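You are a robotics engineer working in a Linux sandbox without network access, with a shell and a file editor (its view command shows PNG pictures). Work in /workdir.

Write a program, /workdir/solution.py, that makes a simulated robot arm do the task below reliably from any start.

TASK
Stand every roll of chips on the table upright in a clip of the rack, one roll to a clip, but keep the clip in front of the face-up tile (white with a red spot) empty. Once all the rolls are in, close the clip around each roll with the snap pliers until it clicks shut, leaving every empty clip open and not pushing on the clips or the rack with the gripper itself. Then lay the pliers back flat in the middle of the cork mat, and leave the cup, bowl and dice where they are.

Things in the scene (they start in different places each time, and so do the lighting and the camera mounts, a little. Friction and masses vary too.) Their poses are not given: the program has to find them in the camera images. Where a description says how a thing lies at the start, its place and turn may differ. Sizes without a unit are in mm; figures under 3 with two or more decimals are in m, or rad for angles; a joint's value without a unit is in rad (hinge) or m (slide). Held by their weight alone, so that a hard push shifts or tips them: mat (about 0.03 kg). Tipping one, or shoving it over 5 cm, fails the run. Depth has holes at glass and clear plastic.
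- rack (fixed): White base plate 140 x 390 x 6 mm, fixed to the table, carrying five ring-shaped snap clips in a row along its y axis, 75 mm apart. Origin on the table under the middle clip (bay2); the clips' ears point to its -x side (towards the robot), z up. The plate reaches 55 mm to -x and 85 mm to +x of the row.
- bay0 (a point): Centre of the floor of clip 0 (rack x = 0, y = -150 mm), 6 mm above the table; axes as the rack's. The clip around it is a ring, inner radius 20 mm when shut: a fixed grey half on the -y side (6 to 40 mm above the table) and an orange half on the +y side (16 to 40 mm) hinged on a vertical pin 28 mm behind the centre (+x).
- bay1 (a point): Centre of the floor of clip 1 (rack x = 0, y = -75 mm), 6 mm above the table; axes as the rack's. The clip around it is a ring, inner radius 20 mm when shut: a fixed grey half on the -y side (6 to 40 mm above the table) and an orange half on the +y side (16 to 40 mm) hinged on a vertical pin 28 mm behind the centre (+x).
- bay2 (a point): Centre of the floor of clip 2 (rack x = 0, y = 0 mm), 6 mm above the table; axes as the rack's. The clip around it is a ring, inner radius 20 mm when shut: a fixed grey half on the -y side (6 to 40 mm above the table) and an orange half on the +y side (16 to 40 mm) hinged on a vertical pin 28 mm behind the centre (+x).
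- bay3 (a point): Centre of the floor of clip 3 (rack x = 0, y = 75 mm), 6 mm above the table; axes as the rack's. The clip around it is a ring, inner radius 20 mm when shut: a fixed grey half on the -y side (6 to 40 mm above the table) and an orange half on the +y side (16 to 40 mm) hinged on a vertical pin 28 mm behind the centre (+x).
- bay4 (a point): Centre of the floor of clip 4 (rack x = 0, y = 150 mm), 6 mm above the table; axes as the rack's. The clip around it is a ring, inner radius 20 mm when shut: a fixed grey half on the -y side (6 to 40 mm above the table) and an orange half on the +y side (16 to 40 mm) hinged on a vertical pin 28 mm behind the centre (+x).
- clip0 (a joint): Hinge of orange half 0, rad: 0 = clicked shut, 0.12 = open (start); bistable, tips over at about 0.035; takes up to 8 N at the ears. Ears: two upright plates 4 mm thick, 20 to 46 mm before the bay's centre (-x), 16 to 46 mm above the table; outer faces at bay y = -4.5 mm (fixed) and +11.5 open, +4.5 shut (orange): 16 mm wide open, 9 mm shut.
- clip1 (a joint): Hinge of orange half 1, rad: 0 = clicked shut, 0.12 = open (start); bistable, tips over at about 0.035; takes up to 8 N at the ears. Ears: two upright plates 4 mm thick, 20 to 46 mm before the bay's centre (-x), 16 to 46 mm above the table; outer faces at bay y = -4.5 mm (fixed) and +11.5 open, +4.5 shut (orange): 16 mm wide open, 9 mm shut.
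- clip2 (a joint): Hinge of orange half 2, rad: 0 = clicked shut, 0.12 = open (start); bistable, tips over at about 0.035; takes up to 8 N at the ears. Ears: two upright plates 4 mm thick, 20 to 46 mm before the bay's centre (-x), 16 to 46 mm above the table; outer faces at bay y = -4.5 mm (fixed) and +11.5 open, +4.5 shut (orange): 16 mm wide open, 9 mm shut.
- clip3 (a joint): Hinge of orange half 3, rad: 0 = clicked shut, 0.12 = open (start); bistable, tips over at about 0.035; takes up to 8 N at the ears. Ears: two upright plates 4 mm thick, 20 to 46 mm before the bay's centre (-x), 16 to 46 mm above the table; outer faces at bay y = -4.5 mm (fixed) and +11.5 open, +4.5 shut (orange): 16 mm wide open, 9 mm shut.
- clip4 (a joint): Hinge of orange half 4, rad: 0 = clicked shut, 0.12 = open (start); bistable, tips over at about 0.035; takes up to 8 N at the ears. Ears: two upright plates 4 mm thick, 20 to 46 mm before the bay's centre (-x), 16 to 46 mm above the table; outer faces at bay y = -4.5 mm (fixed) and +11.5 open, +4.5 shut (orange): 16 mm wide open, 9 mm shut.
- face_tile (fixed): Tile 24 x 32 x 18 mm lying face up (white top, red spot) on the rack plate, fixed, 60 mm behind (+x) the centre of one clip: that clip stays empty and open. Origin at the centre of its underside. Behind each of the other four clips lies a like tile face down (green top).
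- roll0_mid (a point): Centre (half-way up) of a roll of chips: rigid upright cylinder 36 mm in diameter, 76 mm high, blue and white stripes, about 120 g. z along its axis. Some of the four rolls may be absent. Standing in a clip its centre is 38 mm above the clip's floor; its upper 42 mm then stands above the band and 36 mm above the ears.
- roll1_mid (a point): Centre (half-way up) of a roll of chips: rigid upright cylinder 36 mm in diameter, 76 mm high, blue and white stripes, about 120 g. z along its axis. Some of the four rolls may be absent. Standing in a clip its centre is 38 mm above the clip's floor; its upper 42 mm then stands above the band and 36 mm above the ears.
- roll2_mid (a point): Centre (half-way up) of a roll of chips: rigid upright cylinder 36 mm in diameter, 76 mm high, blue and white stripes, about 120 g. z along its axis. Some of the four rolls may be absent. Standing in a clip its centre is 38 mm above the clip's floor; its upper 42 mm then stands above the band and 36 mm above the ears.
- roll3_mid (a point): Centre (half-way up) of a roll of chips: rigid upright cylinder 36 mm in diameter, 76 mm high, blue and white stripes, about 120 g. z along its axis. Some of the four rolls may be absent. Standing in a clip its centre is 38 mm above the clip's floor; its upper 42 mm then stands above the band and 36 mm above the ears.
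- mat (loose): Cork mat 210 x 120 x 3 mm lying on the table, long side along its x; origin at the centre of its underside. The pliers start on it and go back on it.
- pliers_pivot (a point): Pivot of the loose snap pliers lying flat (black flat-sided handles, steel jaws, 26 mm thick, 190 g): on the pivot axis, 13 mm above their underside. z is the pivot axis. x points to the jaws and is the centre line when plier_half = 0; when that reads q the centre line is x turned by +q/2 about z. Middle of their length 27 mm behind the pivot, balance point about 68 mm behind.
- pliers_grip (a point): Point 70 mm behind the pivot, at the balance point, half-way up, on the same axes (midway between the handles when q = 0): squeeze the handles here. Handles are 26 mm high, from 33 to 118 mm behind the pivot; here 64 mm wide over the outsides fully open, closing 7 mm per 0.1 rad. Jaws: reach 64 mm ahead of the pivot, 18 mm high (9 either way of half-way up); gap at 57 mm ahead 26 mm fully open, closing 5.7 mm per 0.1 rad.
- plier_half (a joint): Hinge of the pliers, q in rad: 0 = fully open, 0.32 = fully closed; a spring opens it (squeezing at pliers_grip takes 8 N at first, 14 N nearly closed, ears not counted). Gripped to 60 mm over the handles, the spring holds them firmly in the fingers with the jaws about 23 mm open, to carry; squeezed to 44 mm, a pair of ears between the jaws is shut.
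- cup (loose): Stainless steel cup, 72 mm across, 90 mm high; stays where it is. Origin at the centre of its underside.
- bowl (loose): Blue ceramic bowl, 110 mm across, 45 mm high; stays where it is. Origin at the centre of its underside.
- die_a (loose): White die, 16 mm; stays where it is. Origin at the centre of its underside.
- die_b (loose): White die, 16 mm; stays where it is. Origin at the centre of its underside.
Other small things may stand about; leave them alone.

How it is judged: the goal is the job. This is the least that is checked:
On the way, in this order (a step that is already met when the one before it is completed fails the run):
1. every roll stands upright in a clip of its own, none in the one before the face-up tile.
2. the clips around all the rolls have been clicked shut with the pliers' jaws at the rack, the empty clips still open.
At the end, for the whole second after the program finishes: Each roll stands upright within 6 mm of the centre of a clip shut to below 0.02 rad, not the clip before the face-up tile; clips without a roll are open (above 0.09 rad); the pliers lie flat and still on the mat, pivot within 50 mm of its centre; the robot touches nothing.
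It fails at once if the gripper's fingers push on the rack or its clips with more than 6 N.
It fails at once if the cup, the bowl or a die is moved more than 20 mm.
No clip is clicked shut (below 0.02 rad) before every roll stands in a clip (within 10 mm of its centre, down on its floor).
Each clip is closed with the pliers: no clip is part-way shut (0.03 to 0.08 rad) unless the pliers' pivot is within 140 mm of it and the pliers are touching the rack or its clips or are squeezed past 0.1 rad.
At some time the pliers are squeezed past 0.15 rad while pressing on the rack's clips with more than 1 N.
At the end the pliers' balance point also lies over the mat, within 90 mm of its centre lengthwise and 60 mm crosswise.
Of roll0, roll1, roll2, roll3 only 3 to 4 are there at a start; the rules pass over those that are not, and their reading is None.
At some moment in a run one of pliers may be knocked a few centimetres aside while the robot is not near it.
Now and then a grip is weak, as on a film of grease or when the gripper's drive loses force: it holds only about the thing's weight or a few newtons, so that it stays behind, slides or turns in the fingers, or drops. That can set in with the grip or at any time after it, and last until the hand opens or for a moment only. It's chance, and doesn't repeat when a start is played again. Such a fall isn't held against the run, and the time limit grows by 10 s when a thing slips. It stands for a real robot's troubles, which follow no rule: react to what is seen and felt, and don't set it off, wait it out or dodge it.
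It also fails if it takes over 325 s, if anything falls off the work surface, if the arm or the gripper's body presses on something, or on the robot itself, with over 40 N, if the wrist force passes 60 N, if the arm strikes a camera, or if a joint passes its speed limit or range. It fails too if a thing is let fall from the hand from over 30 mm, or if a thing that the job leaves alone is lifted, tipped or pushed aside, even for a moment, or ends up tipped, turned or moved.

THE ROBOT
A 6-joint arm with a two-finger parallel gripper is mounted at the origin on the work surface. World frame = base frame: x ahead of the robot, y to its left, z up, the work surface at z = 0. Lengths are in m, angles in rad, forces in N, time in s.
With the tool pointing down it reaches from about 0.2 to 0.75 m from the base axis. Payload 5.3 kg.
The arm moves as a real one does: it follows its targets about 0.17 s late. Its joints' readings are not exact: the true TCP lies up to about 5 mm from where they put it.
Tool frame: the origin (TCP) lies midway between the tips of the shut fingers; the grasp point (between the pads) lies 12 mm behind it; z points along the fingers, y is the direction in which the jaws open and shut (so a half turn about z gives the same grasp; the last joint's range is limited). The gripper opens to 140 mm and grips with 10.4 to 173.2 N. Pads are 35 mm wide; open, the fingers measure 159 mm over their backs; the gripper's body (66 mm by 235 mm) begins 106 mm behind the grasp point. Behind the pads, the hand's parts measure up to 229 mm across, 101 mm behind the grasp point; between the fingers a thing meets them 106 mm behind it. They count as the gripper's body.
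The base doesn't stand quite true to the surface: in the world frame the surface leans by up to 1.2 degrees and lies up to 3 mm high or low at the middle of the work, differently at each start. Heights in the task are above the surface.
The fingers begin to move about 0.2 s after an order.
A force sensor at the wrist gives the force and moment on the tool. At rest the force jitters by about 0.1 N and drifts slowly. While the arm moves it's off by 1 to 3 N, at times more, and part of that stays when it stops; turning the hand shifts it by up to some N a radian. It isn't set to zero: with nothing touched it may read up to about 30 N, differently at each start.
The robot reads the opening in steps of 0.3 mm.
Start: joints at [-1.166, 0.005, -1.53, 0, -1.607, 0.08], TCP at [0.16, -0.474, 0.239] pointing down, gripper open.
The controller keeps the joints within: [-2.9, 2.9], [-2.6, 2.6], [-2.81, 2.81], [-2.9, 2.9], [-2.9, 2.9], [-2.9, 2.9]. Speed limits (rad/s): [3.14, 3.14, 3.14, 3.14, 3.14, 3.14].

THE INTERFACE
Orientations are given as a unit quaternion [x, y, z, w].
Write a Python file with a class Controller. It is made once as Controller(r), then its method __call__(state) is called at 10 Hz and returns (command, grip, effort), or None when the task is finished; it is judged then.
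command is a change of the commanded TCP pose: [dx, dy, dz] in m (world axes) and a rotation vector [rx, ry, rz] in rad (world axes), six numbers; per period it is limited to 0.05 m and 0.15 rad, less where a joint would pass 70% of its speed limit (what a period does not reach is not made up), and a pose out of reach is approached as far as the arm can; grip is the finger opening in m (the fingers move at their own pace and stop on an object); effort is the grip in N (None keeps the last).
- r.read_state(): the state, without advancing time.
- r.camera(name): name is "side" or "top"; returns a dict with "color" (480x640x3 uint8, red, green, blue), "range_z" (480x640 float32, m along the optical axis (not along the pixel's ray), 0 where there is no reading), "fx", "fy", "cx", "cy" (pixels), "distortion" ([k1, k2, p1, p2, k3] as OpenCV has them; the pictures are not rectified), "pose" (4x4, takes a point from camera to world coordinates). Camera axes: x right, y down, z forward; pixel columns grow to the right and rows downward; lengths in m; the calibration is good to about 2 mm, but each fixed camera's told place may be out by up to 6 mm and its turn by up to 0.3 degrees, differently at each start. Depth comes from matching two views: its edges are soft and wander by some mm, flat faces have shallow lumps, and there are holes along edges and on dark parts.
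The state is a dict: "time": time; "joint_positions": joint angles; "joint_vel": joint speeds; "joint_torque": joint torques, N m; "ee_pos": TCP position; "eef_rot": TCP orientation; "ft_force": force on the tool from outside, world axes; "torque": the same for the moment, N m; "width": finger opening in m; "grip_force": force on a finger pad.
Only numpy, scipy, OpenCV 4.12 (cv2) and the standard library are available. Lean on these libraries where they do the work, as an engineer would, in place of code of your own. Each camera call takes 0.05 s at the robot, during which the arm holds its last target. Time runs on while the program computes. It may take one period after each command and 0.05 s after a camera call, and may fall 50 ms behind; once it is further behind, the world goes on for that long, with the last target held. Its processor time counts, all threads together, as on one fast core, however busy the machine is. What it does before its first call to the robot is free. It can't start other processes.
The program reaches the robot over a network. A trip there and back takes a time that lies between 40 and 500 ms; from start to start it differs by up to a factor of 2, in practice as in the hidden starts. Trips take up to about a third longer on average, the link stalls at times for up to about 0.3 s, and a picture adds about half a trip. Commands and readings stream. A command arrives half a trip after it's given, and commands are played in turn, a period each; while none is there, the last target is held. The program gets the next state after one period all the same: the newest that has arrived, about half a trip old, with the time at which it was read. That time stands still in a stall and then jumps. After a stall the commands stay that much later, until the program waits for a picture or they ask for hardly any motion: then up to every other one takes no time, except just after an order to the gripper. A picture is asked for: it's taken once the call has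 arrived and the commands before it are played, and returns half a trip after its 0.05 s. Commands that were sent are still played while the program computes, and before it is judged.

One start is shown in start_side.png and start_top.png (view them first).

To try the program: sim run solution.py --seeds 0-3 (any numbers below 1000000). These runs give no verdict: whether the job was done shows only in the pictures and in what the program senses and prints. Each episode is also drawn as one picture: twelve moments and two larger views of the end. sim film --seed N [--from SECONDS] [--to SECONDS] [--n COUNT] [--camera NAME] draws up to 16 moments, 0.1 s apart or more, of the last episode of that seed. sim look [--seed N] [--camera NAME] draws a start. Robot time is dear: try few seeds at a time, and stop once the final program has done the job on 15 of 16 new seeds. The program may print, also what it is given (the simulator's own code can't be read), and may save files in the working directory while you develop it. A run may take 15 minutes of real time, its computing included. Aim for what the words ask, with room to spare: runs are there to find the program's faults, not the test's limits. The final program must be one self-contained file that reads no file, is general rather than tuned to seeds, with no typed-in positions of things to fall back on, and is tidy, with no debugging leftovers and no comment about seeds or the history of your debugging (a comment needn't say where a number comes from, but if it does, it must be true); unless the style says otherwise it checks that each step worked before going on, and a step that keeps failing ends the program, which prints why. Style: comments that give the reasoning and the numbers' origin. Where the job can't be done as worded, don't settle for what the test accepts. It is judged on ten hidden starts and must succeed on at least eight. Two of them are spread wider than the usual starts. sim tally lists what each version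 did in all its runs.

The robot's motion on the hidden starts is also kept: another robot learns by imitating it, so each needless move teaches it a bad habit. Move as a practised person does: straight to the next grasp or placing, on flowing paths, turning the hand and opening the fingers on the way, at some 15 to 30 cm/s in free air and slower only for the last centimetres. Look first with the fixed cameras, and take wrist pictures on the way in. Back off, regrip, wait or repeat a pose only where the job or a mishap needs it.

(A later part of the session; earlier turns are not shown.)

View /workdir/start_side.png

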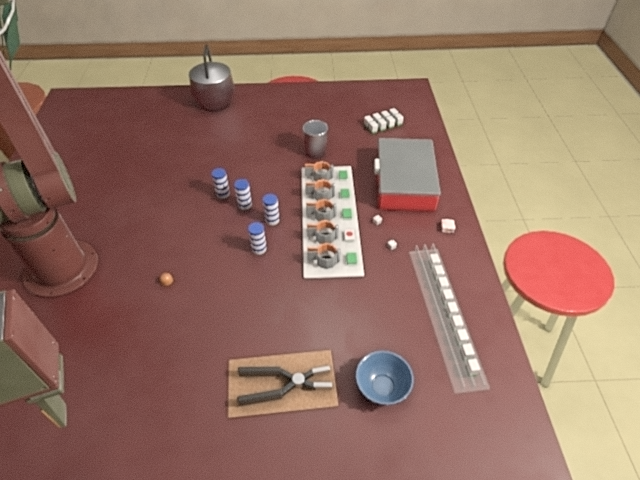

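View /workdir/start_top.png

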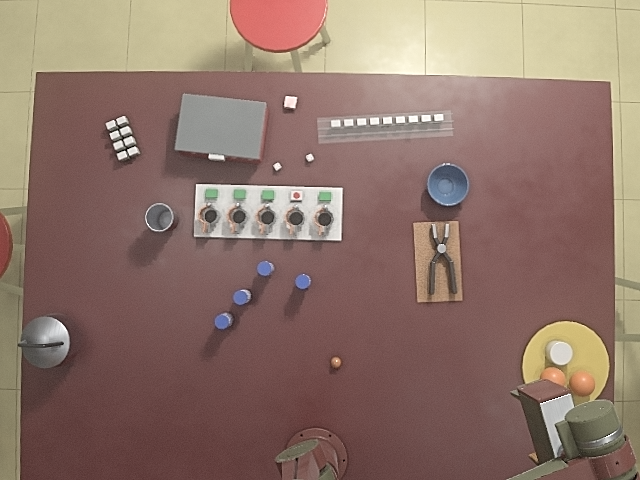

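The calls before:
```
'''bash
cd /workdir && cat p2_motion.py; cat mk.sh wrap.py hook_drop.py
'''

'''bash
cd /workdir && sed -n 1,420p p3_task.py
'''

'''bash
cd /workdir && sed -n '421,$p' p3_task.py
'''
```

```text


# ---------------------------------------------------------------- obstacles and paths

PERIOD = 0.1
FREE_SPEED, TURN_SPEED, ACCELERATION = 0.28, 1.1, 0.7  # turning stays well under the joints' 2.2 rad/s


class Relief:
    """Height of what stands on the table, on a grid, for planning clear paths and grasps."""

    CELL, CORNER, SHAPE = 0.004, np.array([0.0, -0.8]), (250, 400)

    def __init__(self, scene):
        self.scene = scene
        self.loose = np.zeros(self.SHAPE)
        self.fixed = np.zeros(self.SHAPE)
        # The rack is drawn from its sizes, since depth blurs its thin walls.
        self.fixed[self.cells(apply(scene.rack, grid(-0.055, 0.085, -0.195, 0.195, 0, 0.002)))] = FLOOR_Z
        self.plate = ndimage.binary_dilation(self.fixed > 0)
        for bay in range(5):
            for x, y, radius, height in ((TILE_X, -0.006, 0.014, TILE_Z), (TILE_X, 0.006, 0.014, TILE_Z),
                                         (0, 0.002, 0.028, BAND_Z), (-0.035, 0.004, 0.013, EAR_Z),
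                                         (0.028, 0, 0.007, EAR_Z)):
                self.fixed[self.disc(scene.in_bay(bay, x, y, 0), radius)] = height

    def cells(self, points):
        index = np.round((points[..., :2] - self.CORNER) / self.CELL).astype(int)
        return tuple(np.moveaxis(np.clip(index, 0, np.array(self.SHAPE) - 1), -1, 0))

    def disc(self, centre, radius):
        x, y = np.ogrid[:self.SHAPE[0], :self.SHAPE[1]]
        centre = (np.asarray(centre)[:2] - self.CORNER) / self.CELL
        return np.hypot(x - centre[0], y - centre[1]) <= radius / self.CELL

    def update(self, hand):
        """Take in the newest top picture, except where the arm hides the table."""
        top = self.scene.top
        z = cv2.medianBlur(np.nan_to_num(top.cloud[..., 2]), 3)
        arm = cv2.dilate((z > 0.16).astype(np.float32), np.ones((9, 9)))  # with its smeared rim
        solid = (z > 0.012) & (arm == 0) & np.isfinite(top.cloud[..., 2])
        fresh = np.zeros(self.SHAPE)
        np.maximum.at(fresh, self.cells(top.cloud[solid]), z[solid])
        fresh[self.plate] = 0
        # Depth shows the rims of the cup and the bowl a fifth too low and full of gaps: they are made whole.
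        fresh = 1.25 * ndimage.grey_closing(fresh, 3)
        walls = ndimage.binary_closing(fresh > 0.025, iterations=3)
        hollow = ndimage.binary_fill_holes(walls) & ~walls
        hollow = ndimage.binary_dilation(hollow, iterations=3)
        fresh[hollow] = ndimage.maximum_filter(fresh, 21)[hollow]
        hidden = top.rectified(arm, frame((*self.CORNER, 0.04)), self.SHAPE, self.CELL).T > 0
        self.loose = np.where(hidden | self.disc(hand[:2, 3], 0.065), self.loose, fresh)

    def keep_scenery(self, rolls):
        """What stands away from the rolls at the start is to stay put, so this clear view of it is kept."""
        near_rolls = np.any([self.disc(top, 0.036) for top in rolls], 0)
        self.fixed = np.maximum(self.fixed, self.loose * ~near_rolls)

    def put(self, centre, radius, height):
        self.loose[self.disc(centre, radius)] = height

    def remove_pliers(self, pliers):
        """They are low enough to be passed over anyway, and must not stand in their own way."""
        self.loose[self.cells(apply(pliers, grid(-0.128, 0.072, -0.046, 0.046, 0, 0.002)))] = 0

    def clearance(self, points):
        """How far the lowest of the points is above whatever stands under it; the bare table aside."""
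        cells = self.cells(points)
        below = np.maximum(self.loose[cells], self.fixed[cells])
        return np.min(points[..., 2] - below, initial=1.0, where=below > 0)


def grid(x0, x1, y0, y1, z, step=0.006):
    """Points covering a level rectangle, closely enough to hit anything on the relief."""
    xs, ys = (np.linspace(a, b, int(abs(b - a) / step) + 2) for a, b in ((x0, x1), (y0, y1)))
    return np.stack(np.meshgrid(xs, ys, [z]), -1).reshape(-1, 3)


def hand_probes(opening, margin):
    """Points on the fingers and the body in the tool frame. A finger is 10 mm thick, more higher up."""
    x, inner, outer = 0.0175 + margin, opening / 2, opening / 2 + 0.011 + margin
    fingers = [grid(-x, x, side * inner, side * outer, z) for side in (-1, 1) for z in (0, -0.025, -0.06)]
    body = [grid(-0.045, 0.045, -0.13, 0.13, z, 0.012) for z in (-0.103, -0.17)]  # with 1 cm to spare
    return np.vstack(fingers + body)


def rounded(before, corner, after):
    t = np.linspace(0, 1, 24)[:, None]
    return (1 - t) ** 2 * before + 2 * t * (1 - t) * corner + t ** 2 * after


def arch(start, goal, height, rise=0.0, drop=0.0):
    """Points from start straight up by `rise`, over at `height`, and straight down the last `drop`."""
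    across = (goal - start) * (1, 1, 0)
    leg = across * min(0.5, 0.09 / max(np.linalg.norm(across), 1e-6))
    over_start, over_goal = np.r_[start[:2], height], np.r_[goal[:2], height]
    return np.vstack([start, rounded(start + UP * rise, over_start, over_start + leg),
                      rounded(over_goal - leg, over_goal, goal + UP * drop), goal])


def led_by(start, points):
    """Points from start straight to the beginning of a path, with the last 15 mm rounded into it."""
    corner = points[0]
    rest = points[min(np.searchsorted(arc_length(points), 0.02), len(points) - 1):]
    before = corner + (start - corner) * 0.015 / max(0.015, np.linalg.norm(start - corner))
    after = corner + (rest[0] - corner) * 0.03 / max(0.03, np.linalg.norm(rest[0] - corner))
    return np.vstack([start, rounded(before, corner, after), rest])


def arc_length(points):
    return np.r_[0, np.cumsum(np.linalg.norm(np.diff(points, axis=0), axis=1) + 1e-9)]


def resampled(points, lengths, at):
    return np.transpose([np.interp(at, lengths, column) for column in np.transpose(points)])


def turn_and_lean(hand):
    """A tool pose's lean from pointing down (a rotation vector) and its yaw, in the range of the last joint.

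    That joint follows the yaw less the arm's bearing and cannot pass half a turn either way.
    """
    upright = Rotation.from_matrix(hand[:3, :3] @ np.diag([1, -1, -1]))
    _, _, z, w = upright.as_quat()
    bearing = bearing_of(hand[:3, 3])
    yaw = bearing + (2 * np.arctan2(z, w) - bearing + np.pi) % (2 * np.pi) - np.pi
    return np.r_[(Rotation.from_euler("z", -yaw) * upright).as_rotvec()[:2], yaw]


class Path:
    """Tool poses along a line of points; the hand turns while it moves across, not while it rises or sinks.

    Its length s also counts turning, at the rate that makes FREE_SPEED equal to TURN_SPEED.
    Leaning, and turning while it leans, count about double: the wrist's joints then outrun the hand.
    """

    def __init__(self, start, points, goal):
        first, last = turn_and_lean(start), turn_and_lean(goal)
        lengths = arc_length(points)
        points = resampled(points, lengths, np.linspace(0, lengths[-1], 600))
        across = arc_length(points * (1, 1, 0.03))
        share = across / across[-1]
        knots = np.c_[points, first + np.outer(share * share * (3 - 2 * share), last - first)]
        lean = max(np.linalg.norm(first[:2]), np.linalg.norm(last[:2]))
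        lengths = arc_length(knots * (1, 1, 1, *np.array([2, 2, 1 + 1.5 * lean]) * FREE_SPEED / TURN_SPEED))
        self.s = np.linspace(0, lengths[-1], max(int(lengths[-1] / 0.001), 20))
        self.knots = resampled(knots, lengths, self.s)
        self.positions = self.knots[:, :3]

    def poses(self, s):
        knots = resampled(self.knots, self.s, s)
        poses = np.tile(np.eye(4), (len(s), 1, 1))
        upright = Rotation.from_rotvec(knots[:, 5:] * UP) * Rotation.from_rotvec(knots[:, 3:] * (1, 1, 0))
        poses[:, :3, :3], poses[:, :3, 3] = upright.as_matrix() * (1, -1, -1), knots[:, :3]
        return poses

    def timed(self, speed):
        """One pose a period, as fast as the speed limits, the bends and the acceleration allow."""
        step = self.s[1]
        heading = ndimage.uniform_filter1d(np.gradient(self.positions, step, axis=0), 7, axis=0, mode="nearest")
        bend = np.linalg.norm(np.gradient(heading, step, axis=0), axis=1)
        limit = np.minimum(speed ** 2, 1.5 * ACCELERATION / (bend + 1e-6))  # of the speed squared
        limit[[0, -1]] = 0
        ramp = 2 * ACCELERATION * self.s
        speeding_up = ramp + np.minimum.accumulate(limit - ramp)
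        slowing_down = np.minimum.accumulate((limit + ramp)[::-1])[::-1] - ramp
        v = np.sqrt(np.minimum(speeding_up, slowing_down).clip(0))
        times = np.r_[0, np.cumsum(2 * step / (v[:-1] + v[1:]))]
        s = np.interp(np.linspace(0, times[-1], int(times[-1] / PERIOD) + 2), times, self.s)
        # Averaging over two periods takes the jerk out of starting and stopping.
        return self.poses(np.convolve(np.r_[s, s[-1]], (0.5, 0.5), "valid"))


# ---------------------------------------------------------------- the arm

class Arm:
    """Moves the tool in the table frame. Motions are generators that yield one command a period."""

    def __init__(self, robot, table):
        self.robot, self.table = robot, table
        self.state = robot.read_state()
        self.shift, self.twist = np.zeros(3), 0.0  # from where the readings put the tool to where it is seen
        self.target = self.reading()
        self.grip, self.effort = self.state["width"], 20.0

    def reading(self):
        T = frame(self.state["ee_pos"])
        T[:3, :3] = Rotation.from_quat(self.state["eef_rot"]).as_matrix()
        return np.linalg.inv(self.table) @ T

    def corrected(self, T):
        return shifted(T, self.shift) @ frame((0, 0), -self.twist)  # the tool's z points down

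    def pose(self):
        """Where the tool is, as of the newest state."""
        return self.corrected(self.reading())

    def aim(self):
        """Where the tool has been told to be."""
        return self.corrected(self.target)

    def force(self):
        return self.table[:3, :3].T @ self.state["ft_force"]

    def torque(self):
        return self.table[:3, :3].T @ self.state["torque"]

    def resync(self):
        """At rest: what the controller cut from a command is not made up, so start again from the readings."""
        reading = self.reading()
        apart = np.linalg.norm((reading - self.target)[:3], axis=0)
        if np.abs(self.state["joint_vel"]).max() < 0.005 and (apart[3] > 0.004 or apart[:3].max() > 0.03):
            self.target = reading

    def command(self, pose):
        target = shifted(pose @ frame((0, 0), self.twist), -self.shift)
        turn = Rotation.from_matrix(target[:3, :3] @ self.target[:3, :3].T).as_rotvec()
        step = target[:3, 3] - self.target[:3, 3]
        self.target = target
        return np.r_[self.table[:3, :3] @ step, self.table[:3, :3] @ turn]

    def hold(self, periods):
        for _ in range(periods):
            yield np.zeros(6)

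    def until(self, condition, periods):
        """Hold still until the condition is met; returns whether it was in time."""
        for _ in range(periods):
            if condition():
                return True
            yield np.zeros(6)
        return condition()

    def move(self, goal, points=None, speed=None, stop=None, on_the_way=None):
        """Go to goal, straight or along points, no faster than speed(positions).

        on_the_way(position) is called each period. Returns False if stop() ended the move early.
        """
        start = self.aim()
        path = Path(start, np.array([start[:3, 3], goal[:3, 3]]) if points is None else points, goal)
        for pose in path.timed((speed or slow_near())(path.positions)):
            if stop is not None and stop():
                return False
            if on_the_way is not None:
                on_the_way(pose[:3, 3])
            yield self.command(pose)
        return True


def slow_near(*places):
    """A speed limit that falls to v within r of each (point, r, v) and is free elsewhere."""
    def speed(positions):
        limit = np.full(len(positions), FREE_SPEED)
        for point, radius, v in places:
            near = np.linalg.norm(positions - point, axis=1) < radius
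            limit[near] = np.minimum(limit[near], v)
        return limit
    return speed
cat p1_vision.py p2_motion.py p3_task.py > solution.py; cat solution.py ${1:-} wrap.py > dev.py

# ---- dev wrapper
import pickle as _p, os as _os, traceback as _tb
_C=Controller
class _R:
    def __init__(s,r): s.r=r; s.pics=[]
    def read_state(s): return s.r.read_state()
    def camera(s,n):
        c=s.r.camera(n); s.pics.append((n,c,s.r.read_state())); return c
class Controller(_C):
    def __init__(s,r):
        s._r=_R(r); s._log=[]; s._notes=[]; s._F=[]; s._last=-9; super().__init__(s._r)
    def note(s,m): s._notes.append((len(s._log),len(s._r.pics),m)); super().note(m)
    def __call__(s,st):
        try: o=super().__call__(st)
        except Exception: print(_tb.format_exc()); o=None
        s._F.append(st['ft_force']); d=st['ft_force']-np.median(s._F[-40:],0)
        if np.linalg.norm(d)>14 and st['time']-s._last>.25:
            s._last=st['time']; print(f"   FORCE {st['time']:.1f}",d.round(0),s.arm.pose()[:3,3].round(3),s.arm.pose()[:3,2].round(2),round(st['width'],3))
        if s.arm is not None: s._log.append((dict(st),s.arm.aim(),s.arm.pose(),s.arm.grip,len(s._r.pics),s.arm.shift.copy(),s.arm.twist))
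        if o is None:
            k=f"{s._r.pics[0][1]['pose'][0,3]*1e5:.0f}"
            _p.dump(dict(log=s._log,n=len(s._r.pics),notes=s._notes),open(f'data/r{k}.pkl','wb'))
            for i in range(0,len(s._r.pics),20): _p.dump(s._r.pics[i:i+20],open(f'data/r{k}_{i}.pkl','wb'))
            print('saved',k)
        return o

# dev only: open the fingers briefly at chosen moments
_B=Controller
class Controller(_B):
    def __init__(s,r):
        super().__init__(r); s._n=0; s._was=False; s._open=0; s._done=set(); s._t=0
    def __call__(s,st):
        o=super().__call__(st)
        if o is None: return o
        c,g,e=o; a=s.arm.aim()[:3,3]; k=int(s.mat[0,3]*500)%4 if not hasattr(s,"_k") else s._k; s._k=k
        p=apply(np.linalg.inv(s.scene.rack),a)
        if g==ROLL_SQUEEZE and 'r' not in s._done and len(s.filled_bays())==1 and a[2]>.1 and p[0]>(-.085,-.05,-.035,-.02)[k] and abs(p[1])<.19:
            s._done.add('r'); s._open=2+2*(k%2==0 or s.scene.rack[0,3]*1e4%2<1); print('HOOK drop roll',k,p)
        if g==PLIERS_CARRY and 'p' not in s._done:
            if (k%2==0 and a[2]>.025) or (k%2==1 and len(s.shut)==1 and np.linalg.norm(c[:3])>.006):
                s._t+=1
                if s._t==3: s._done.add('p'); s._open=3; print('HOOK drop pliers')
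        if k>=2 and len(s.shut)==2 and 'w' not in s._done and g<PLIERS_CARRY+.001: e=10.4; s._w=1
        if getattr(s,'_w',0) and g>.07: s._done.add('w')
        if s._open>0: s._open-=1; g=g+(.02 if g<.03 else .006)
        return c,g,e
```

```text


# ---------------------------------------------------------------- the job

# The fingertips go 25 mm down a roll, which leaves them 11 mm above the ears once it is in its clip.
ROLL_BITE = 0.025
ROLL_OPENING, ROLL_RELEASE, ROLL_SQUEEZE = 0.062, 0.050, 0.020
ROLL_EFFORT = 18.0  # ample for 1.2 N of weight, yet a roll that meets a rim slips at about 30 N
GENTLE_EFFORT = 10.4  # the least there is: lets a roll settle flat as it is set down
# An open clip's orange half stands 3.4 mm off (28 mm x 0.12 rad), so the play is greatest half that way
# over; the other 0.6 mm is what the arm was measured to lag sideways on its way down.
SEAT_Y = 0.0023
HOVER_Z = EAR_Z + 0.014  # underside of a carried roll, with room for it to have slid in the fingers
ABOVE_ROLLS = FLOOR_Z + ROLL_HEIGHT + 0.006

# The handles splay, so the pads' rear edges bear on them where they are 67 mm wide. Held to 63 mm the
# spring already presses with over 7 N, and the jaws' tips are 25 mm apart for ears 18 mm wide at their ends.
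PLIERS_OPENING, PLIERS_CARRY, PLIERS_SHUT = 0.088, 0.063, 0.042
PLIERS_CARRY_Q = 0.045
PLIERS_EFFORT = 45.0  # spring and ears need about 30 N at the pads' front edges
PLIERS_TIP_Z = 0.005  # fingertips above the pliers' underside
PLIERS_HELD = frame((PLIERS_GRIP, 0, PLIERS_TIP_Z - PLIERS_HALF), roll=np.pi)  # the pivot in the tool frame
JAWS_Z = 0.031  # half-way up the ears
JAWS_OUT, JAWS_IN = -0.064, -0.032  # jaw tips in a bay: off the white plate where they show, and 14 mm over the ears
OPEN_EARS_Y = 0.0033  # middle of the open ears, -4.5 to 11.5 mm, a hair towards the one that cannot give

SENSOR_BEHIND = 0.25  # from the TCP back to where moments are read, measured by pressing on the table
WRIST_TURN = 2.5  # the last joint reads the bearing less the hand's yaw, and stops at 2.9
# From a fit to the joint readings: the shoulder, the wrist in the tool frame, and 95% of the arm between them.
SHOULDER, WRIST, ARM_REACH = (0, 0, 0.252), (0, 0, -0.429), 0.85
TRIES = 5


def arm_allows(hand):
    turn = turn_and_lean(hand)[2] - bearing_of(hand[:3, 3])
    return abs(turn) < WRIST_TURN and np.linalg.norm(apply(hand, WRIST) - SHOULDER) < ARM_REACH


class Controller:
    def __init__(self, r):
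        self.robot = r
        self.scene = self.arm = self.relief = None
        self.hands = None  # the tool's pose at the last top and side pictures
        self.calibrated = False
        self.mat = self.pliers = None
        self.standing = []  # centres of the tops of the upright rolls
        self.roll_count = 0
        self.held = None  # pose of what is carried, in the tool frame
        self.shut = set()
        self.job = self.run()

    def __call__(self, state):
        if self.arm is not None:
            self.arm.state = state
        try:
            return next(self.job), self.arm.grip, self.arm.effort
        except StopIteration:
            print("Done.")
        except Failure as failure:
            print(f"Giving up: {failure}.")
        return None

    def note(self, message):
        print(f"{self.arm.state['time']:6.1f} s  {message}")

    def run(self):
        self.scene = scene = Scene(self.robot.camera("top"), self.robot.camera("side"))
        self.arm = Arm(self.robot, scene.table)
        self.relief = Relief(scene)
        self.mat, self.pliers = scene.find_mat(), scene.find_pliers()
        if self.mat is None or self.pliers is None:
            raise Failure("the mat or the pliers are not in view")
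        self.count_rolls()
        self.relief.keep_scenery(self.standing)
        self.note(f"{self.roll_count} rolls; clip {scene.kept_empty} stays empty")
        yield from self.rack_rolls()
        yield from self.shut_clips()

    # ------------------------------------------------------------ looking

    def look(self, settle=2):
        """Take both pictures. The arm follows 0.17 s late, so the side one, which needs it at rest, is last."""
        yield from self.arm.hold(settle)
        self.hands = []
        for name, camera in zip(("top", "side"), self.scene.cameras):
            camera.load(self.robot.camera(name))
            self.arm.state = self.robot.read_state()
            self.hands.append(self.arm.pose())
        self.arm.resync()

    def calibrate(self):
        """Correct the arm's readings by where the cameras see the gripper's body."""
        if self.calibrated:  # the errors change by only a mm or two across the table
            x = self.scene.fit_marker(self.hands, (0.001, 0.001, 0.0005, 0.002), (3, 1.5))
        else:
            x = self.scene.fit_marker(self.hands, (0.01, 0.01, 0.01, 0.02), (9, 3, 1.5))
        if x is not None:
            self.arm.shift, self.arm.twist = self.arm.shift + x[:3], self.arm.twist + x[3]
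            self.calibrated = True

    def count_rolls(self):
        """Bring the upright rolls and the relief up to date; rolls the arm hides are remembered."""
        seen = self.scene.standing_rolls()
        if self.roll_count:  # all stand at the start; one that turns up in a new place may have fallen there
            seen = [top for top in seen if self.bay_of(top) is not None or self.scene.is_upright(top)
                    or any(np.linalg.norm(top - known) < 0.004 for known in self.standing)]
        unseen = [top for top in self.standing if all(np.linalg.norm(top - s) > 0.03 for s in seen)]
        self.standing = seen + [top for top in unseen if self.scene.still_standing(top)]
        self.roll_count = max(self.roll_count, len(self.standing))
        if not 3 <= self.roll_count <= 4:
            raise Failure(f"{self.roll_count} rolls found where there should be 3 or 4")
        self.relief.update(self.arm.pose())
        self.relief.remove_pliers(self.pliers)
        for top in self.standing:
            self.relief.put(top, ROLL_RADIUS + 0.010, 0)
            self.relief.put(top, ROLL_RADIUS + 0.002, top[2])

    def bay_of(self, top):
        """The clip in which a roll rightly stands, or None."""
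        for bay in range(5):
            if bay != self.scene.kept_empty and np.linalg.norm((top - self.scene.in_bay(bay, 0, 0, 0))[:2]) < 0.008:
                return bay
        return None

    def filled_bays(self):
        return sorted(bay for bay in map(self.bay_of, self.standing) if bay is not None)

    def look_around(self, search):
        """Look until search() gives something, moving the arm aside only if it has to."""
        # Swung to the left, the arm is out of both cameras' way soonest.
        for bearing in (None, min(bearing_of(self.arm.aim()[:3, 3]) + 0.6, 1.2), -1.0, 1.2):
            if bearing is not None:
                start = self.arm.aim()
                yaw = bearing + np.clip(turn_and_lean(start)[2] - bearing_of(start[:3, 3]), -1.6, 1.6)
                goal = hand_down((0.42 * np.cos(bearing), 0.42 * np.sin(bearing), 0.2), yaw)
                yield from self.arm.move(goal, arch(start[:3, 3], goal[:3, 3], 0.2, max(0.0, 0.12 - start[2, 3])))
            yield from self.look(4)
            found = search()
            if found is not None:
                return found
        return None

    # ------------------------------------------------------------ travelling

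    def clear_arch(self, start, goal, probes, rise=0.0, drop=0.0):
        """The lowest, roundest arch on which the probes (points fixed to the tool) clear everything."""
        a, b = start[:3, 3], goal[:3, 3]
        lowest = max(a[2] + rise + 0.02 * (rise > 0), b[2] + drop + 0.02 * (drop > 0))
        for height, steep in itertools.product(lowest + np.arange(0, 0.1, 0.015), (0, 0.5, 0.9)):
            points = arch(a, b, height, rise + steep * (height - a[2] - rise), drop + steep * (height - b[2] - drop))
            path = Path(start, points, goal)
            poses = path.poses(path.s[::6])
            underway = np.minimum(*(np.linalg.norm(poses[:, :2, 3] - p[:2], axis=1) for p in (a, b))) > 0.004
            swept = poses[underway, None, :3, 3] + probes @ poses[underway, :3, :3].transpose(0, 2, 1)
            if self.relief.clearance(swept) > 0.008:
                break
        return points

    def reach(self, goal, opening, drop=0.0):
        """Bring the empty hand to goal, setting the fingers once they are clear of what they let go."""
        arm = self.arm
        start, end = arm.aim()[:3, 3], goal[:3, 3]
        rise = max(0.0, ABOVE_ROLLS - start[2])
        if start[2] > 0.19:  # from high up, one slope down
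            over = np.r_[end[:2], max(end[2] + drop + 0.04, 0.14)]
            points = np.vstack([start, rounded((start + over) / 2, over, end + UP * drop), end])
        else:
            probes = hand_probes(max(opening, arm.grip), 0.008)
            points = self.clear_arch(arm.aim(), goal, probes, rise, drop)

        def open_when_clear(position):
            if position[2] >= start[2] + rise - 0.001:
                arm.grip = opening

        yield from arm.move(goal, points, slow_near((end, 0.012 * (drop > 0), 0.06)), on_the_way=open_when_clear)

    def let_go(self, opening, size):
        self.arm.grip = opening
        if not (yield from self.arm.until(lambda: self.arm.state["width"] > size + 0.004, 30)):
            raise Failure("the fingers do not open")

    # ------------------------------------------------------------ rolls

    def rack_rolls(self):
        """Stand every roll in a clip; ends over the pliers with all the rolls seen in place."""
        for _ in range(self.roll_count + 4 * TRIES):  # a fallen roll takes up to four more steps
            if len(self.standing) < self.roll_count:
                yield from self.recover_roll()
            elif len(self.filled_bays()) < self.roll_count:
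                yield from self.place_roll(*self.next_roll())
            else:
                yield from self.hover_over_pliers()
                self.count_rolls()
                if len(self.filled_bays()) == self.roll_count:
                    return
                self.note("not every roll is seen in a clip")
        raise Failure("the rolls keep slipping or missing their clips")

    def next_roll(self):
        """The roll and bay that begin the shortest round of all the loose rolls, ending at the pliers."""
        loose = [top for top in self.standing if self.bay_of(top) is None]
        filled = self.filled_bays()
        seats = {bay: self.scene.in_bay(bay, 0, 0, 0)[:2] for bay in range(5)
                 if bay != self.scene.kept_empty and bay not in filled}
        hand = self.arm.aim()[:2, 3]

        def length(plan):
            stops = [hand, *(p for top, bay in zip(*plan) for p in (top[:2], seats[bay])), self.pliers[:2, 3]]
            return arc_length(stops)[-1] + np.ptp(BAY_Y[[*plan[1], *filled]])  # the pliers' way along the row

        count = min(len(loose), len(seats))
        tops, bays = min(itertools.product(itertools.permutations(loose, count),
                                           itertools.permutations(seats, count)), key=length)
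        return tops[0], bays[0]

    def grasp_on(self, top, wanted):
        """A grasp from above, turned as little from the wanted yaw as leaves room round the fingers."""
        rings = [hand_probes(ROLL_OPENING, margin) for margin in (0.0, 0.004, 0.008, 0.012)]

        def cost(yaw):
            hand = hand_down(top - UP * ROLL_BITE, yaw)
            cramped = sum(self.relief.clearance(apply(hand, probes)) < 0.004 for probes in rings)
            return 2 * cramped + abs(yaw - wanted) + 100 * (not arm_allows(hand))

        return hand_down(top - UP * ROLL_BITE, min(wanted + np.radians(np.arange(-90, 136, 7.5)), key=cost))

    def roll_gone(self):
        return self.arm.state["width"] < 2 * ROLL_RADIUS - 0.005

    def grip_roll(self, roll, span=2 * ROLL_RADIUS):
        """Close on the roll whose underside is at the given pose; returns whether it is held."""
        arm = self.arm
        yield from arm.hold(1)
        arm.grip, arm.effort = ROLL_SQUEEZE, ROLL_EFFORT
        closed = yield from arm.until(lambda: arm.state["width"] < span + 0.003, 25)
        self.held = np.linalg.inv(arm.pose()) @ roll
        self.held[1, 3] -= apply(self.held, UP * ROLL_HEIGHT / 2)[1]  # the fingers centre it between them
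        return closed and not self.roll_gone()

    def place_roll(self, top, bay):
        """Take one roll to a clip. If it gets there it counts as standing again, in its new place."""
        arm, scene = self.arm, self.scene
        self.standing = [other for other in self.standing if other is not top]
        seat = scene.in_bay(bay, 0, SEAT_Y, FLOOR_Z + 0.001)
        # Over the clip the hand is turned so that the side camera looks straight between the fingers.
        show = bearing_of(seat - scene.side.pose[:3, 3]) - np.pi
        self.relief.put(top, ROLL_RADIUS + 0.010, 0)
        grasp = self.grasp_on(top, show)
        if self.calibrated:
            yield from self.reach(grasp, ROLL_OPENING, ABOVE_ROLLS - grasp[2, 3])
        else:
            yield from self.reach(shifted(grasp, UP * 0.06), ROLL_OPENING)
            yield from self.look(3)
            self.calibrate()
            if not self.calibrated:
                raise Failure("the gripper is not seen where the arm's readings put it")
            end = grasp[:3, 3]
            points = np.vstack([rounded(arm.aim()[:3, 3], end + UP * 0.05, end + UP * 0.03), end])
            yield from arm.move(grasp, points, slow_near((end, 0.012, 0.06)))
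        home = frame(top - UP * ROLL_HEIGHT, yaw_of(grasp))
        if (yield from self.grip_roll(home)):
            # Straight up at first: a roll that stays behind is then not tipped over, nor one in a clip jammed.
            rise = HOVER_Z - FLOOR_Z if home[2, 3] > 0 else 0.02
            hover = self.hand_for(frame((*seat[:2], HOVER_Z), show))
            probes = apply(self.held, circle(ROLL_RADIUS + 0.006, 0, 24)[:, 0])
            yield from arm.move(hover, self.clear_arch(arm.aim(), hover, probes, rise), stop=self.roll_gone)
            if (yield from self.insert_roll(frame(seat, show))):
                self.standing.append(np.r_[seat[:2], FLOOR_Z + ROLL_HEIGHT])
                self.relief.put(seat, ROLL_RADIUS, FLOOR_Z + ROLL_HEIGHT)
                self.note(f"a roll stands in clip {bay}")
                return
            if not self.roll_gone():
                self.note("the roll is set down to be gripped afresh")
                upright = self.free_place(lambda spot: [self.hand_for(frame(spot, show))])
                yield from self.set_roll_down(upright[0], 0.015)
                return
        self.note("the roll is not in the fingers")
        yield from self.let_go(ROLL_OPENING, 0.05)

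    def hand_for(self, pose):
        return pose @ np.linalg.inv(self.held)

    def insert_roll(self, seat):
        """From above a clip: see how the roll sits in the fingers, lower it in and let go."""
        arm = self.arm
        for attempt in range(3):
            if self.roll_gone():
                return False
            yield from self.look()
            if self.roll_gone() or not self.see_held_roll():
                return False
            if len(self.standing) == len(self.filled_bays()):  # the pliers are next, and may have been knocked
                self.find_pliers()
            dodge = yield from self.lower_roll(seat, 0.010 if attempt else 0.018)
            if dodge is None:
                inside = not self.roll_gone()
                yield from self.let_go(ROLL_RELEASE, 2 * ROLL_RADIUS)
                return inside
            self.note("the roll met the clip's rim")
            yield from arm.move(self.hand_for(shifted(seat, UP * (HOVER_Z - seat[2, 3]))))
            seat = shifted(seat, 0.002 * dodge)
        return False

    def see_held_roll(self):
        """Measure the roll in the fingers by its stripes; returns whether it sits well enough to go in."""
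        side, hand = self.scene.side, self.arm.pose()
        expected = hand @ self.held
        # The stripes repeat every 19 mm, so the fit is started at several heights.
        fits = [fit_stripes([side], shifted(expected, -UP * slide), (0.004, 0.0005, 0.008, 0.08, 0.08))
                for slide in (0, 0.006, 0.012, 0.018)]
        roll, quality = max(fits, key=lambda fit: fit[1] - 2 * abs(fit[0][2, 3] - expected[2, 3]))
        slide, tilt = expected[2, 3] - roll[2, 3], np.linalg.norm((roll - expected)[:3, 2])
        farther = range_miss(side, roll)
        self.note(f"DBG held {np.round((roll-expected)[:3,3]*1000,1)} {np.round(roll[:2,2],3)} {np.round([f[1] for f in fits],2)} {farther*1000:.1f}")
        if abs(slide) < 0.005 and tilt < 0.04:
            # One view cannot tell lower from nearer, so a small miss is shared between the two.
            roll, quality = fit_stripes([side], expected, (0.004, 0.0015, 0.0015, 0.015, 0.015))
        elif quality > 0.6:
            # After a slip the roll may also have moved along the pads, which only depth can tell.
            self.note("the roll has shifted in the fingers")
            sight = roll[:3, 3] - side.pose[:3, 3]
            roll = shifted(roll, 0.6 * farther * sight / np.linalg.norm(sight))
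        if quality > 0.6:
            self.held = np.linalg.inv(hand) @ roll
        return quality > 0.6 and slide < HOVER_Z - EAR_Z and tilt < 0.05 and abs(farther) < 0.01

    def lower_roll(self, seat, rim_speed):
        """Lower the roll onto the clip's floor. Returns None, or if it is blocked the way to dodge."""
        arm = self.arm
        force, torque = arm.force(), arm.torque()
        goal = self.hand_for(seat)
        start, end = arm.aim()[:3, 3], goal[:3, 3].copy()
        reach_down = end[2] - seat[2, 3]  # from the fingertips to the roll's underside
        goal[2, 3] = end[2] = max(end[2], EAR_Z + 0.007)  # should it have slid up, it falls the last few mm

        def speed(positions):
            # News of a contact takes about 0.5 s to come back, so the rim is passed slowly.
            underside = positions[:, 2] - reach_down
            return np.select([underside > EAR_Z + 0.001, underside > BAND_Z - 0.006], [0.1, rim_speed], 0.06)

        def blocked():  # 5 N is clear of the sensor's 3 N error in motion
            return arm.force()[2] - force[2] > 5 and arm.pose()[2, 3] > end[2] + 0.006

        lined_up = np.r_[end[:2], min(start[2], reach_down + EAR_Z + 0.004)]
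        points = np.vstack([rounded(start, np.r_[end[:2], start[2]], lined_up), end])
        if (yield from arm.move(goal, points, speed, stop=blocked)):
            yield from arm.until(lambda: blocked() or arm.pose()[2, 3] - reach_down < BAND_Z - 0.015, 20)
            if not blocked():
                return None
        # The line of the force meets the roll's underside where the rim is touched.
        push, moment = arm.force() - force, arm.torque() - torque
        lever = SENSOR_BEHIND + reach_down
        touch = np.array([-moment[1] - lever * push[0], moment[0] - lever * push[1], 0]) / push[2]
        self.note(f"DBG touch {touch} {push} {arm.pose()[2, 3] - reach_down}")
        return -touch / np.linalg.norm(touch)

    # ------------------------------------------------------------ rolls after a mishap

    def recover_roll(self):
        """Find the roll that is unaccounted for, and stand it on the table if it has fallen."""
        def search():
            self.count_rolls()
            if len(self.standing) >= self.roll_count:
                return "standing"
            return self.scene.fallen_roll(self.standing)

        last = None
        for _ in range(2 * TRIES):
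            roll = yield from self.look_around(search)
            if roll is None:
                raise Failure("a roll cannot be found")
            if isinstance(roll, str):
                return
            if last is not None and np.linalg.norm((roll - last)[:3, 3]) < 0.005:
                yield from self.right_roll(roll)
                return
            last = roll  # it may still be rolling
        raise Failure("a fallen roll does not come to rest")

    def free_place(self, hands_at):
        """The tool poses hands_at(spot) for the nearest bare spot of table at which all of them have room."""
        here = self.arm.aim()[:3, 3]
        spots = [np.array([r * np.cos(b), r * np.sin(b), 0.0])
                 for r in np.arange(0.36, 0.6, 0.02) for b in np.arange(-0.9, 0.9, 0.04)]
        patch, probes = grid(-0.055, 0.055, -0.055, 0.055, 0), hand_probes(ROLL_OPENING, 0.008)
        for spot in sorted(spots, key=lambda spot: np.linalg.norm(spot - here)):
            on_mat = np.all(abs(apply(np.linalg.inv(self.mat), spot)[:2]) < (0.17, 0.125))
            if not on_mat and self.relief.clearance(patch + spot) > 0:
                hands = hands_at(spot)
                if all(arm_allows(hand) and self.relief.clearance(apply(hand, probes)) > 0.012 for hand in hands):
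                    return hands
        raise Failure("there is no room to set a roll down")

    def set_roll_down(self, goal, rise, span=2 * ROLL_RADIUS):
        """Carry the roll to a bare spot and feel for the table, since its place in the fingers is unsure."""
        arm = self.arm
        fingers = hand_probes(span, 0.002)
        skin = apply(self.held, 1.2 * roll_skin()[0] + UP * ROLL_HEIGHT / 2)
        above = shifted(goal, UP * 0.008)
        points = self.clear_arch(arm.aim(), above, np.vstack([skin, fingers]), rise, 0.03)
        if (yield from arm.move(above, points, slow_near((above[:3, 3], 0.01, 0.04)), stop=self.roll_gone)):
            arm.effort = GENTLE_EFFORT
            force = arm.force()
            lowest = shifted(goal, -UP * min(0.006, apply(goal, fingers)[:, 2].min() - 0.002))
            yield from arm.move(lowest, speed=slow_near((goal[:3, 3], 0.1, 0.008)),
                                stop=lambda: arm.force()[2] - force[2] > 4)
        yield from self.let_go(span + 0.024, span + 0.012)
        if arm.aim()[2, 3] < 0.11:
            yield from arm.move(shifted(arm.aim(), UP * (0.11 - arm.aim()[2, 3])))

    def grasp_on_fallen(self, roll, tilt):
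        """The best grasp that has room: (tool pose, opening, span gripped, whether it lets the roll be stood up).

        The hand leans up to 45 degrees towards the blue end to grip a roll and 45 degrees the other way
        to set it down, but the wrist can lean that far only sideways to the arm. A roll that lies otherwise,
        or is hemmed in, is gripped from above, across it or if need be by its ends.
        """
        heading, bearing = bearing_of(roll[:3, 2]), bearing_of(roll[:3, 3])
        present = np.clip(turn_and_lean(self.arm.aim())[2], bearing - 0.8, bearing + 0.8)
        lean = max(0.0, tilt - np.pi / 4)
```

```text
        upper = ROLL_HEIGHT / 2 + 0.022 * np.cos(tilt)  # towards whichever end is higher
        across = [upper + shift for shift in (0, 0.01, -0.01, 0.02, -0.02)]
        ways = []
        if lean < 0.2 or (lean < 0.9 and abs(np.cos(heading - bearing)) < 0.55):
            ways.append((lean, heading, across, 2 * ROLL_RADIUS, True))
        ways.append((0.0, heading, across, 2 * ROLL_RADIUS, False))
        if abs(tilt - np.pi / 2) < 0.2:
            ways.append((0.0, heading + np.pi / 2, [ROLL_HEIGHT / 2], ROLL_HEIGHT, False))
        for (lean, yaw, places, span, stand), spare, margin in itertools.product(ways, (0.026, 0.014), (0.004, 0.001)):
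            probes = hand_probes(span + spare, margin)
            for depth, along in itertools.product((0.011, 0.007, 0.004), places):
                hand = frame(apply(roll, UP * along), heading, lean)
                hand = hand @ hand_down((0, 0), nearest_half_turn(yaw, present) - heading) @ frame(UP * depth)
                hand[2, 3] = max(hand[2, 3], 0.0175 * np.sin(lean) + 0.005)  # the pads' corners off the table
                if arm_allows(hand) and self.relief.clearance(apply(hand, probes)) > 0.002:
                    return hand, span + spare, span, stand
        raise Failure("there is no room for the fingers round a fallen roll")

    def right_roll(self, roll):
        """Stand a fallen roll on the table blue end up, or else lay it in the open so that this can be done."""
        tilt = np.arccos(roll[2, 2])
        roll = frame(roll[:3, 3], bearing_of(roll[:3, 2]), tilt)  # spun so that its y axis is level
        self.note(f"a roll is tilted by {np.degrees(tilt):.0f} degrees")
        self.note(f"DBG {roll[:3,3]} {bearing_of(roll[:3, 2])}")
        for along in (0.012, 0.038, 0.064):
            self.relief.put(apply(roll, UP * along), ROLL_RADIUS + 0.009, 0)
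        grasp, opening, span, stand = self.grasp_on_fallen(roll, tilt)
        yield from self.reach(grasp, opening, max(0.03, ABOVE_ROLLS - grasp[2, 3]))
        if not (yield from self.grip_roll(roll, span)):
            self.note("the fingers missed it")
            yield from self.let_go(opening, span + 0.004)
            yield from self.arm.move(shifted(self.arm.aim(), UP * 0.08))
            return

        def hands_at(spot):
            middle = spot + UP * (ROLL_HEIGHT / 2 if stand else ROLL_RADIUS)
            sideways = [bearing_of(spot) + side * np.pi / 2 for side in (-1, 1)]
            hands = [self.hand_for(frame(middle, way, 0 if stand else np.pi / 2) @ frame(-UP * ROLL_HEIGHT / 2))
                     for way in sideways]
            hand = max(hands, key=lambda T: (arm_allows(T), -abs(turn_and_lean(T) - turn_and_lean(grasp))[2]))
            later = [frame(middle, way, np.pi / 4) @ hand_down((0, 0), 0) for way in sideways if not stand]
            return [hand, *later]

        yield from self.set_roll_down(self.free_place(hands_at)[0], 0.04, span)

    # ------------------------------------------------------------ pliers

    def find_pliers(self):
        """Update the pliers' pose from the last pictures; returns it, or None if they do not show."""
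        pliers = self.scene.find_pliers(self.pliers)
        if pliers is not None:
            self.pliers = pliers
        return pliers

    def find_mat(self):
        mat = self.scene.find_mat(self.mat)
        self.mat = self.mat if mat is None else mat

    def pliers_grasp(self):
        grip = apply(self.pliers, (-PLIERS_GRIP, 0, 0))
        on_mat = np.all(abs(apply(np.linalg.inv(self.mat), grip)[:2]) < (0.12, 0.09))
        return hand_down((*grip[:2], MAT_Z * on_mat + PLIERS_TIP_Z), yaw_of(self.pliers))

    def hover_over_pliers(self):
        yield from self.reach(shifted(self.pliers_grasp(), UP * 0.055), PLIERS_OPENING)
        yield from self.look(3)
        self.calibrate()

    def shut_clips(self):
        """From over the pliers: shut the filled clips and put the pliers back, gripping afresh after a slip."""
        for attempt in range(TRIES + 1):
            if self.find_pliers() is None and (yield from self.look_around(self.find_pliers)) is None:
                raise Failure("the pliers cannot be found")
            self.find_mat()
            self.check_clips()
            off_middle = np.linalg.norm((apply(self.pliers, (-PLIERS_MIDDLE, 0, 0)) - self.mat[:3, 3])[:2])
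            self.note(f"DBG off middle {off_middle:.4f} {self.shut}")
            if self.shut.issuperset(self.filled_bays()) and off_middle < 0.015:
                return
            if attempt < TRIES:
                yield from self.use_pliers()
                yield from self.look()
        raise Failure("the pliers keep slipping, or a clip does not shut")

    def check_clips(self):
        self.note(f"DBG ears {[None if (e:=self.scene.ear_offset(b)) is None else round(float(self.scene.open_ears[b]-e)*1000,1) for b in range(5)]}")
        for bay in sorted(self.shut):
            if self.scene.is_shut(bay) is False:
                self.note(f"clip {bay} is still open")
                self.shut.remove(bay)

    def pliers_gone(self):
        """Their spring presses on the pads with about 7 N, and cannot open them wider than 68 mm."""
        return self.arm.state["grip_force"] < 1.0 or self.arm.state["width"] > 0.070

    def use_pliers(self):
        """One round with the pliers; it ends with the hand empty and above them."""
        arm = self.arm
        if (yield from self.take_pliers()):
            yield from self.snap_all()
        yield from arm.hold(2)
        self.pliers = arm.aim() @ self.held
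        yield from self.let_go(PLIERS_OPENING, 0.07)
        if arm.aim()[2, 3] < 0.055:
            yield from arm.move(shifted(arm.aim(), UP * (0.063 - arm.aim()[2, 3])))

    def snap_all(self):
        """Shut the open ones of the filled clips and lay the pliers on the mat; returns early on a slip."""
        back = None  # where to draw back to from the last clip
        closed = True
        for _ in range(self.roll_count + TRIES):
            todo = [bay for bay in self.filled_bays() if bay not in self.shut]
            if not todo:
                yield from self.carry_pliers(self.hand_over_mat(), back, laying=True)
                return
            bay = todo[0]
            if not (yield from self.carry_pliers(self.jaws_at(bay, JAWS_OUT, OPEN_EARS_Y), back, laying=False)):
                return
            yield from self.look()
            self.find_mat()
            self.check_clips()
            if not self.see_held_pliers():
                return  # they have sunk onto the table or hang just over it: lowering could jam them
            if not closed:  # the grip was too weak to squeeze: set them down here, to be gripped afresh
                goal = shifted(self.arm.aim(), UP * (PLIERS_TIP_Z + 0.003 - self.arm.aim()[2, 3]))
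                yield from self.arm.move(goal, speed=slow_near((goal[:3, 3], 0.1, 0.03)))
                return
            closed = yield from self.snap(bay)
            back = self.jaws_at(bay, JAWS_OUT, 0)
        raise Failure("a clip does not stay shut")

    def take_pliers(self):
        arm = self.arm
        if np.linalg.norm((self.pliers_grasp() - arm.aim())[:2, 3]) > 0.08:
            yield from self.hover_over_pliers()
            self.find_pliers()
        grasp = self.pliers_grasp()
        start, end = arm.aim()[:3, 3], grasp[:3, 3]
        self.relief.remove_pliers(self.pliers)
        openings = [opening for opening in (PLIERS_OPENING, 0.075)
                    if self.relief.clearance(apply(grasp, hand_probes(opening, 0.002))) > 0]
        if not openings or not arm_allows(grasp):
            raise Failure("the pliers lie where the fingers cannot get at their handles")
        arm.grip = openings[0]
        points = np.vstack([rounded(start, np.r_[end[:2], start[2]], end + UP * 0.035), end])
        yield from arm.move(grasp, points, slow_near((end, 0.015, 0.06)))
        yield from arm.hold(1)
        arm.grip, arm.effort = PLIERS_CARRY, PLIERS_EFFORT
        yield from arm.until(lambda: arm.state["width"] < PLIERS_CARRY + 0.002, 20)
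        self.held = PLIERS_HELD  # the fingers square them up between them
        return not self.pliers_gone()

    def hand_over_mat(self):
        """The tool pose that lays the pliers along the mat, the middle of their length on its centre."""
        yaw = nearest_half_turn(yaw_of(self.mat), bearing_of(self.mat[:3, 3]))
        hand = self.hand_for(frame(self.mat[:2, 3], yaw) @ frame((PLIERS_MIDDLE, 0)))
        hand[2, 3] = MAT_Z + PLIERS_TIP_Z + 0.001
        return hand

    def jaws_at(self, bay, x, y):
        """The tool pose that puts the jaws' tips at (x, y) of a bay."""
        return self.hand_for(self.scene.rack @ frame((x - JAW_REACH, BAY_Y[bay] + y, JAWS_Z)))

    def carry_pliers(self, goal, back, laying):
        """Carry them low to goal, first drawing back off the ears if they are on some."""
        arm = self.arm
        probes = apply(self.held, grid(-0.124, 0.068, -0.04, 0.04, -PLIERS_HALF, 0.008))
        if back is None:
            points = self.clear_arch(arm.aim(), goal, probes, 0.005, 0.005 * laying)
        else:
            points = led_by(arm.aim()[:3, 3], self.clear_arch(back, goal, probes, 0, 0.005 * laying))
        speed = slow_near((goal[:3, 3], 0.008 * laying, 0.03), (arm.aim()[:3, 3], 0.02, 0.12))
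        if (yield from arm.move(goal, points, speed, stop=self.pliers_gone)):
            return True
        self.note("the pliers are not in the fingers")
        return False

    def see_held_pliers(self):
        """Measure where the jaws are; returns whether the pliers still sit well enough in the fingers."""
        arm = self.arm
        expected = arm.pose() @ self.held
        pose, quality = self.scene.fit_pliers(expected, PLIERS_CARRY_Q, (0.005, 0.002, 0.002, 0.02, 0.04), (3, 1.5, 1.5))
        tips = apply(pose, (JAW_REACH, 0, 0))
        square = arm.pose() @ PLIERS_HELD
        slid = abs(apply(np.linalg.inv(square), tips) - (JAW_REACH, 0, 0))
        # Only the tips' place matters, and their height only roughly: it is measured to about 4 mm, and the
        # jaws have 6 mm to spare on the ears. So the hand is shifted, never turned.
        miss = tips - apply(square, (JAW_REACH, 0, 0))
        miss[2] -= np.clip(miss[2], -0.005, 0.005)
        held = np.linalg.inv(arm.pose()) @ shifted(square, miss)
        self.note(f"DBG pliers {np.round((held-self.held)[:3,3]*1000,1)} {np.round((apply(np.linalg.inv(square), tips) - (JAW_REACH, 0, 0))*1000,1)} {np.round(quality,2)} w {arm.state['width']:.4f} f {arm.state['grip_force']:.1f}")
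        if quality.max() < 0.55 or np.any(slid > (0.015, 0.012, 0.012)) or self.pliers_gone():
            self.note("the pliers have shifted in the fingers")
            return False
        self.held = held
        return True

    def snap(self, bay):
        """Put the jaws over a clip's ears and squeeze; returns whether the handles closed far enough."""
        arm = self.arm
        force = arm.force()
        out, lined_up, goal = (self.jaws_at(bay, x, OPEN_EARS_Y) for x in (JAWS_OUT + 0.003, -0.053, JAWS_IN))
        points = np.vstack([rounded(arm.aim()[:3, 3], out[:3, 3], lined_up[:3, 3]), goal[:3, 3]])
        yield from arm.move(goal, points, slow_near((goal[:3, 3], 0.1, 0.05)))
        # Half-way through the squeeze both jaws meet the ears. Only the orange one gives, so from
        # there the pliers go over towards the bay's middle as they close.
        for over, squeezed in ((0.0, 0.3), (0.3, 0.55), (0.7, 0.8), (1.0, 1.0)):
            arm.grip = PLIERS_CARRY + squeezed * (PLIERS_SHUT - PLIERS_CARRY)
            yield arm.command(self.jaws_at(bay, JAWS_IN, OPEN_EARS_Y * (1 - over)))
        # Shut ears stop the handles at about 44.5 mm, as measured.
        closed = yield from arm.until(lambda: arm.state["width"] < 0.047, 20)
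        closed = closed and not self.pliers_gone()
        self.note(f"DBG squeezed w {arm.state['width']:.4f} f {arm.state['grip_force']:.1f} {np.round(self.scene.rack[:3,:3].T@(arm.force()-force),1)}")
        arm.grip = PLIERS_CARRY
        yield from arm.until(lambda: arm.state["width"] > PLIERS_CARRY - 0.008, 20)
        if closed:
            self.shut.add(bay)
        self.note(f"clip {bay} is squeezed shut" if closed else f"the pliers did not close on clip {bay}")
        return closed
```

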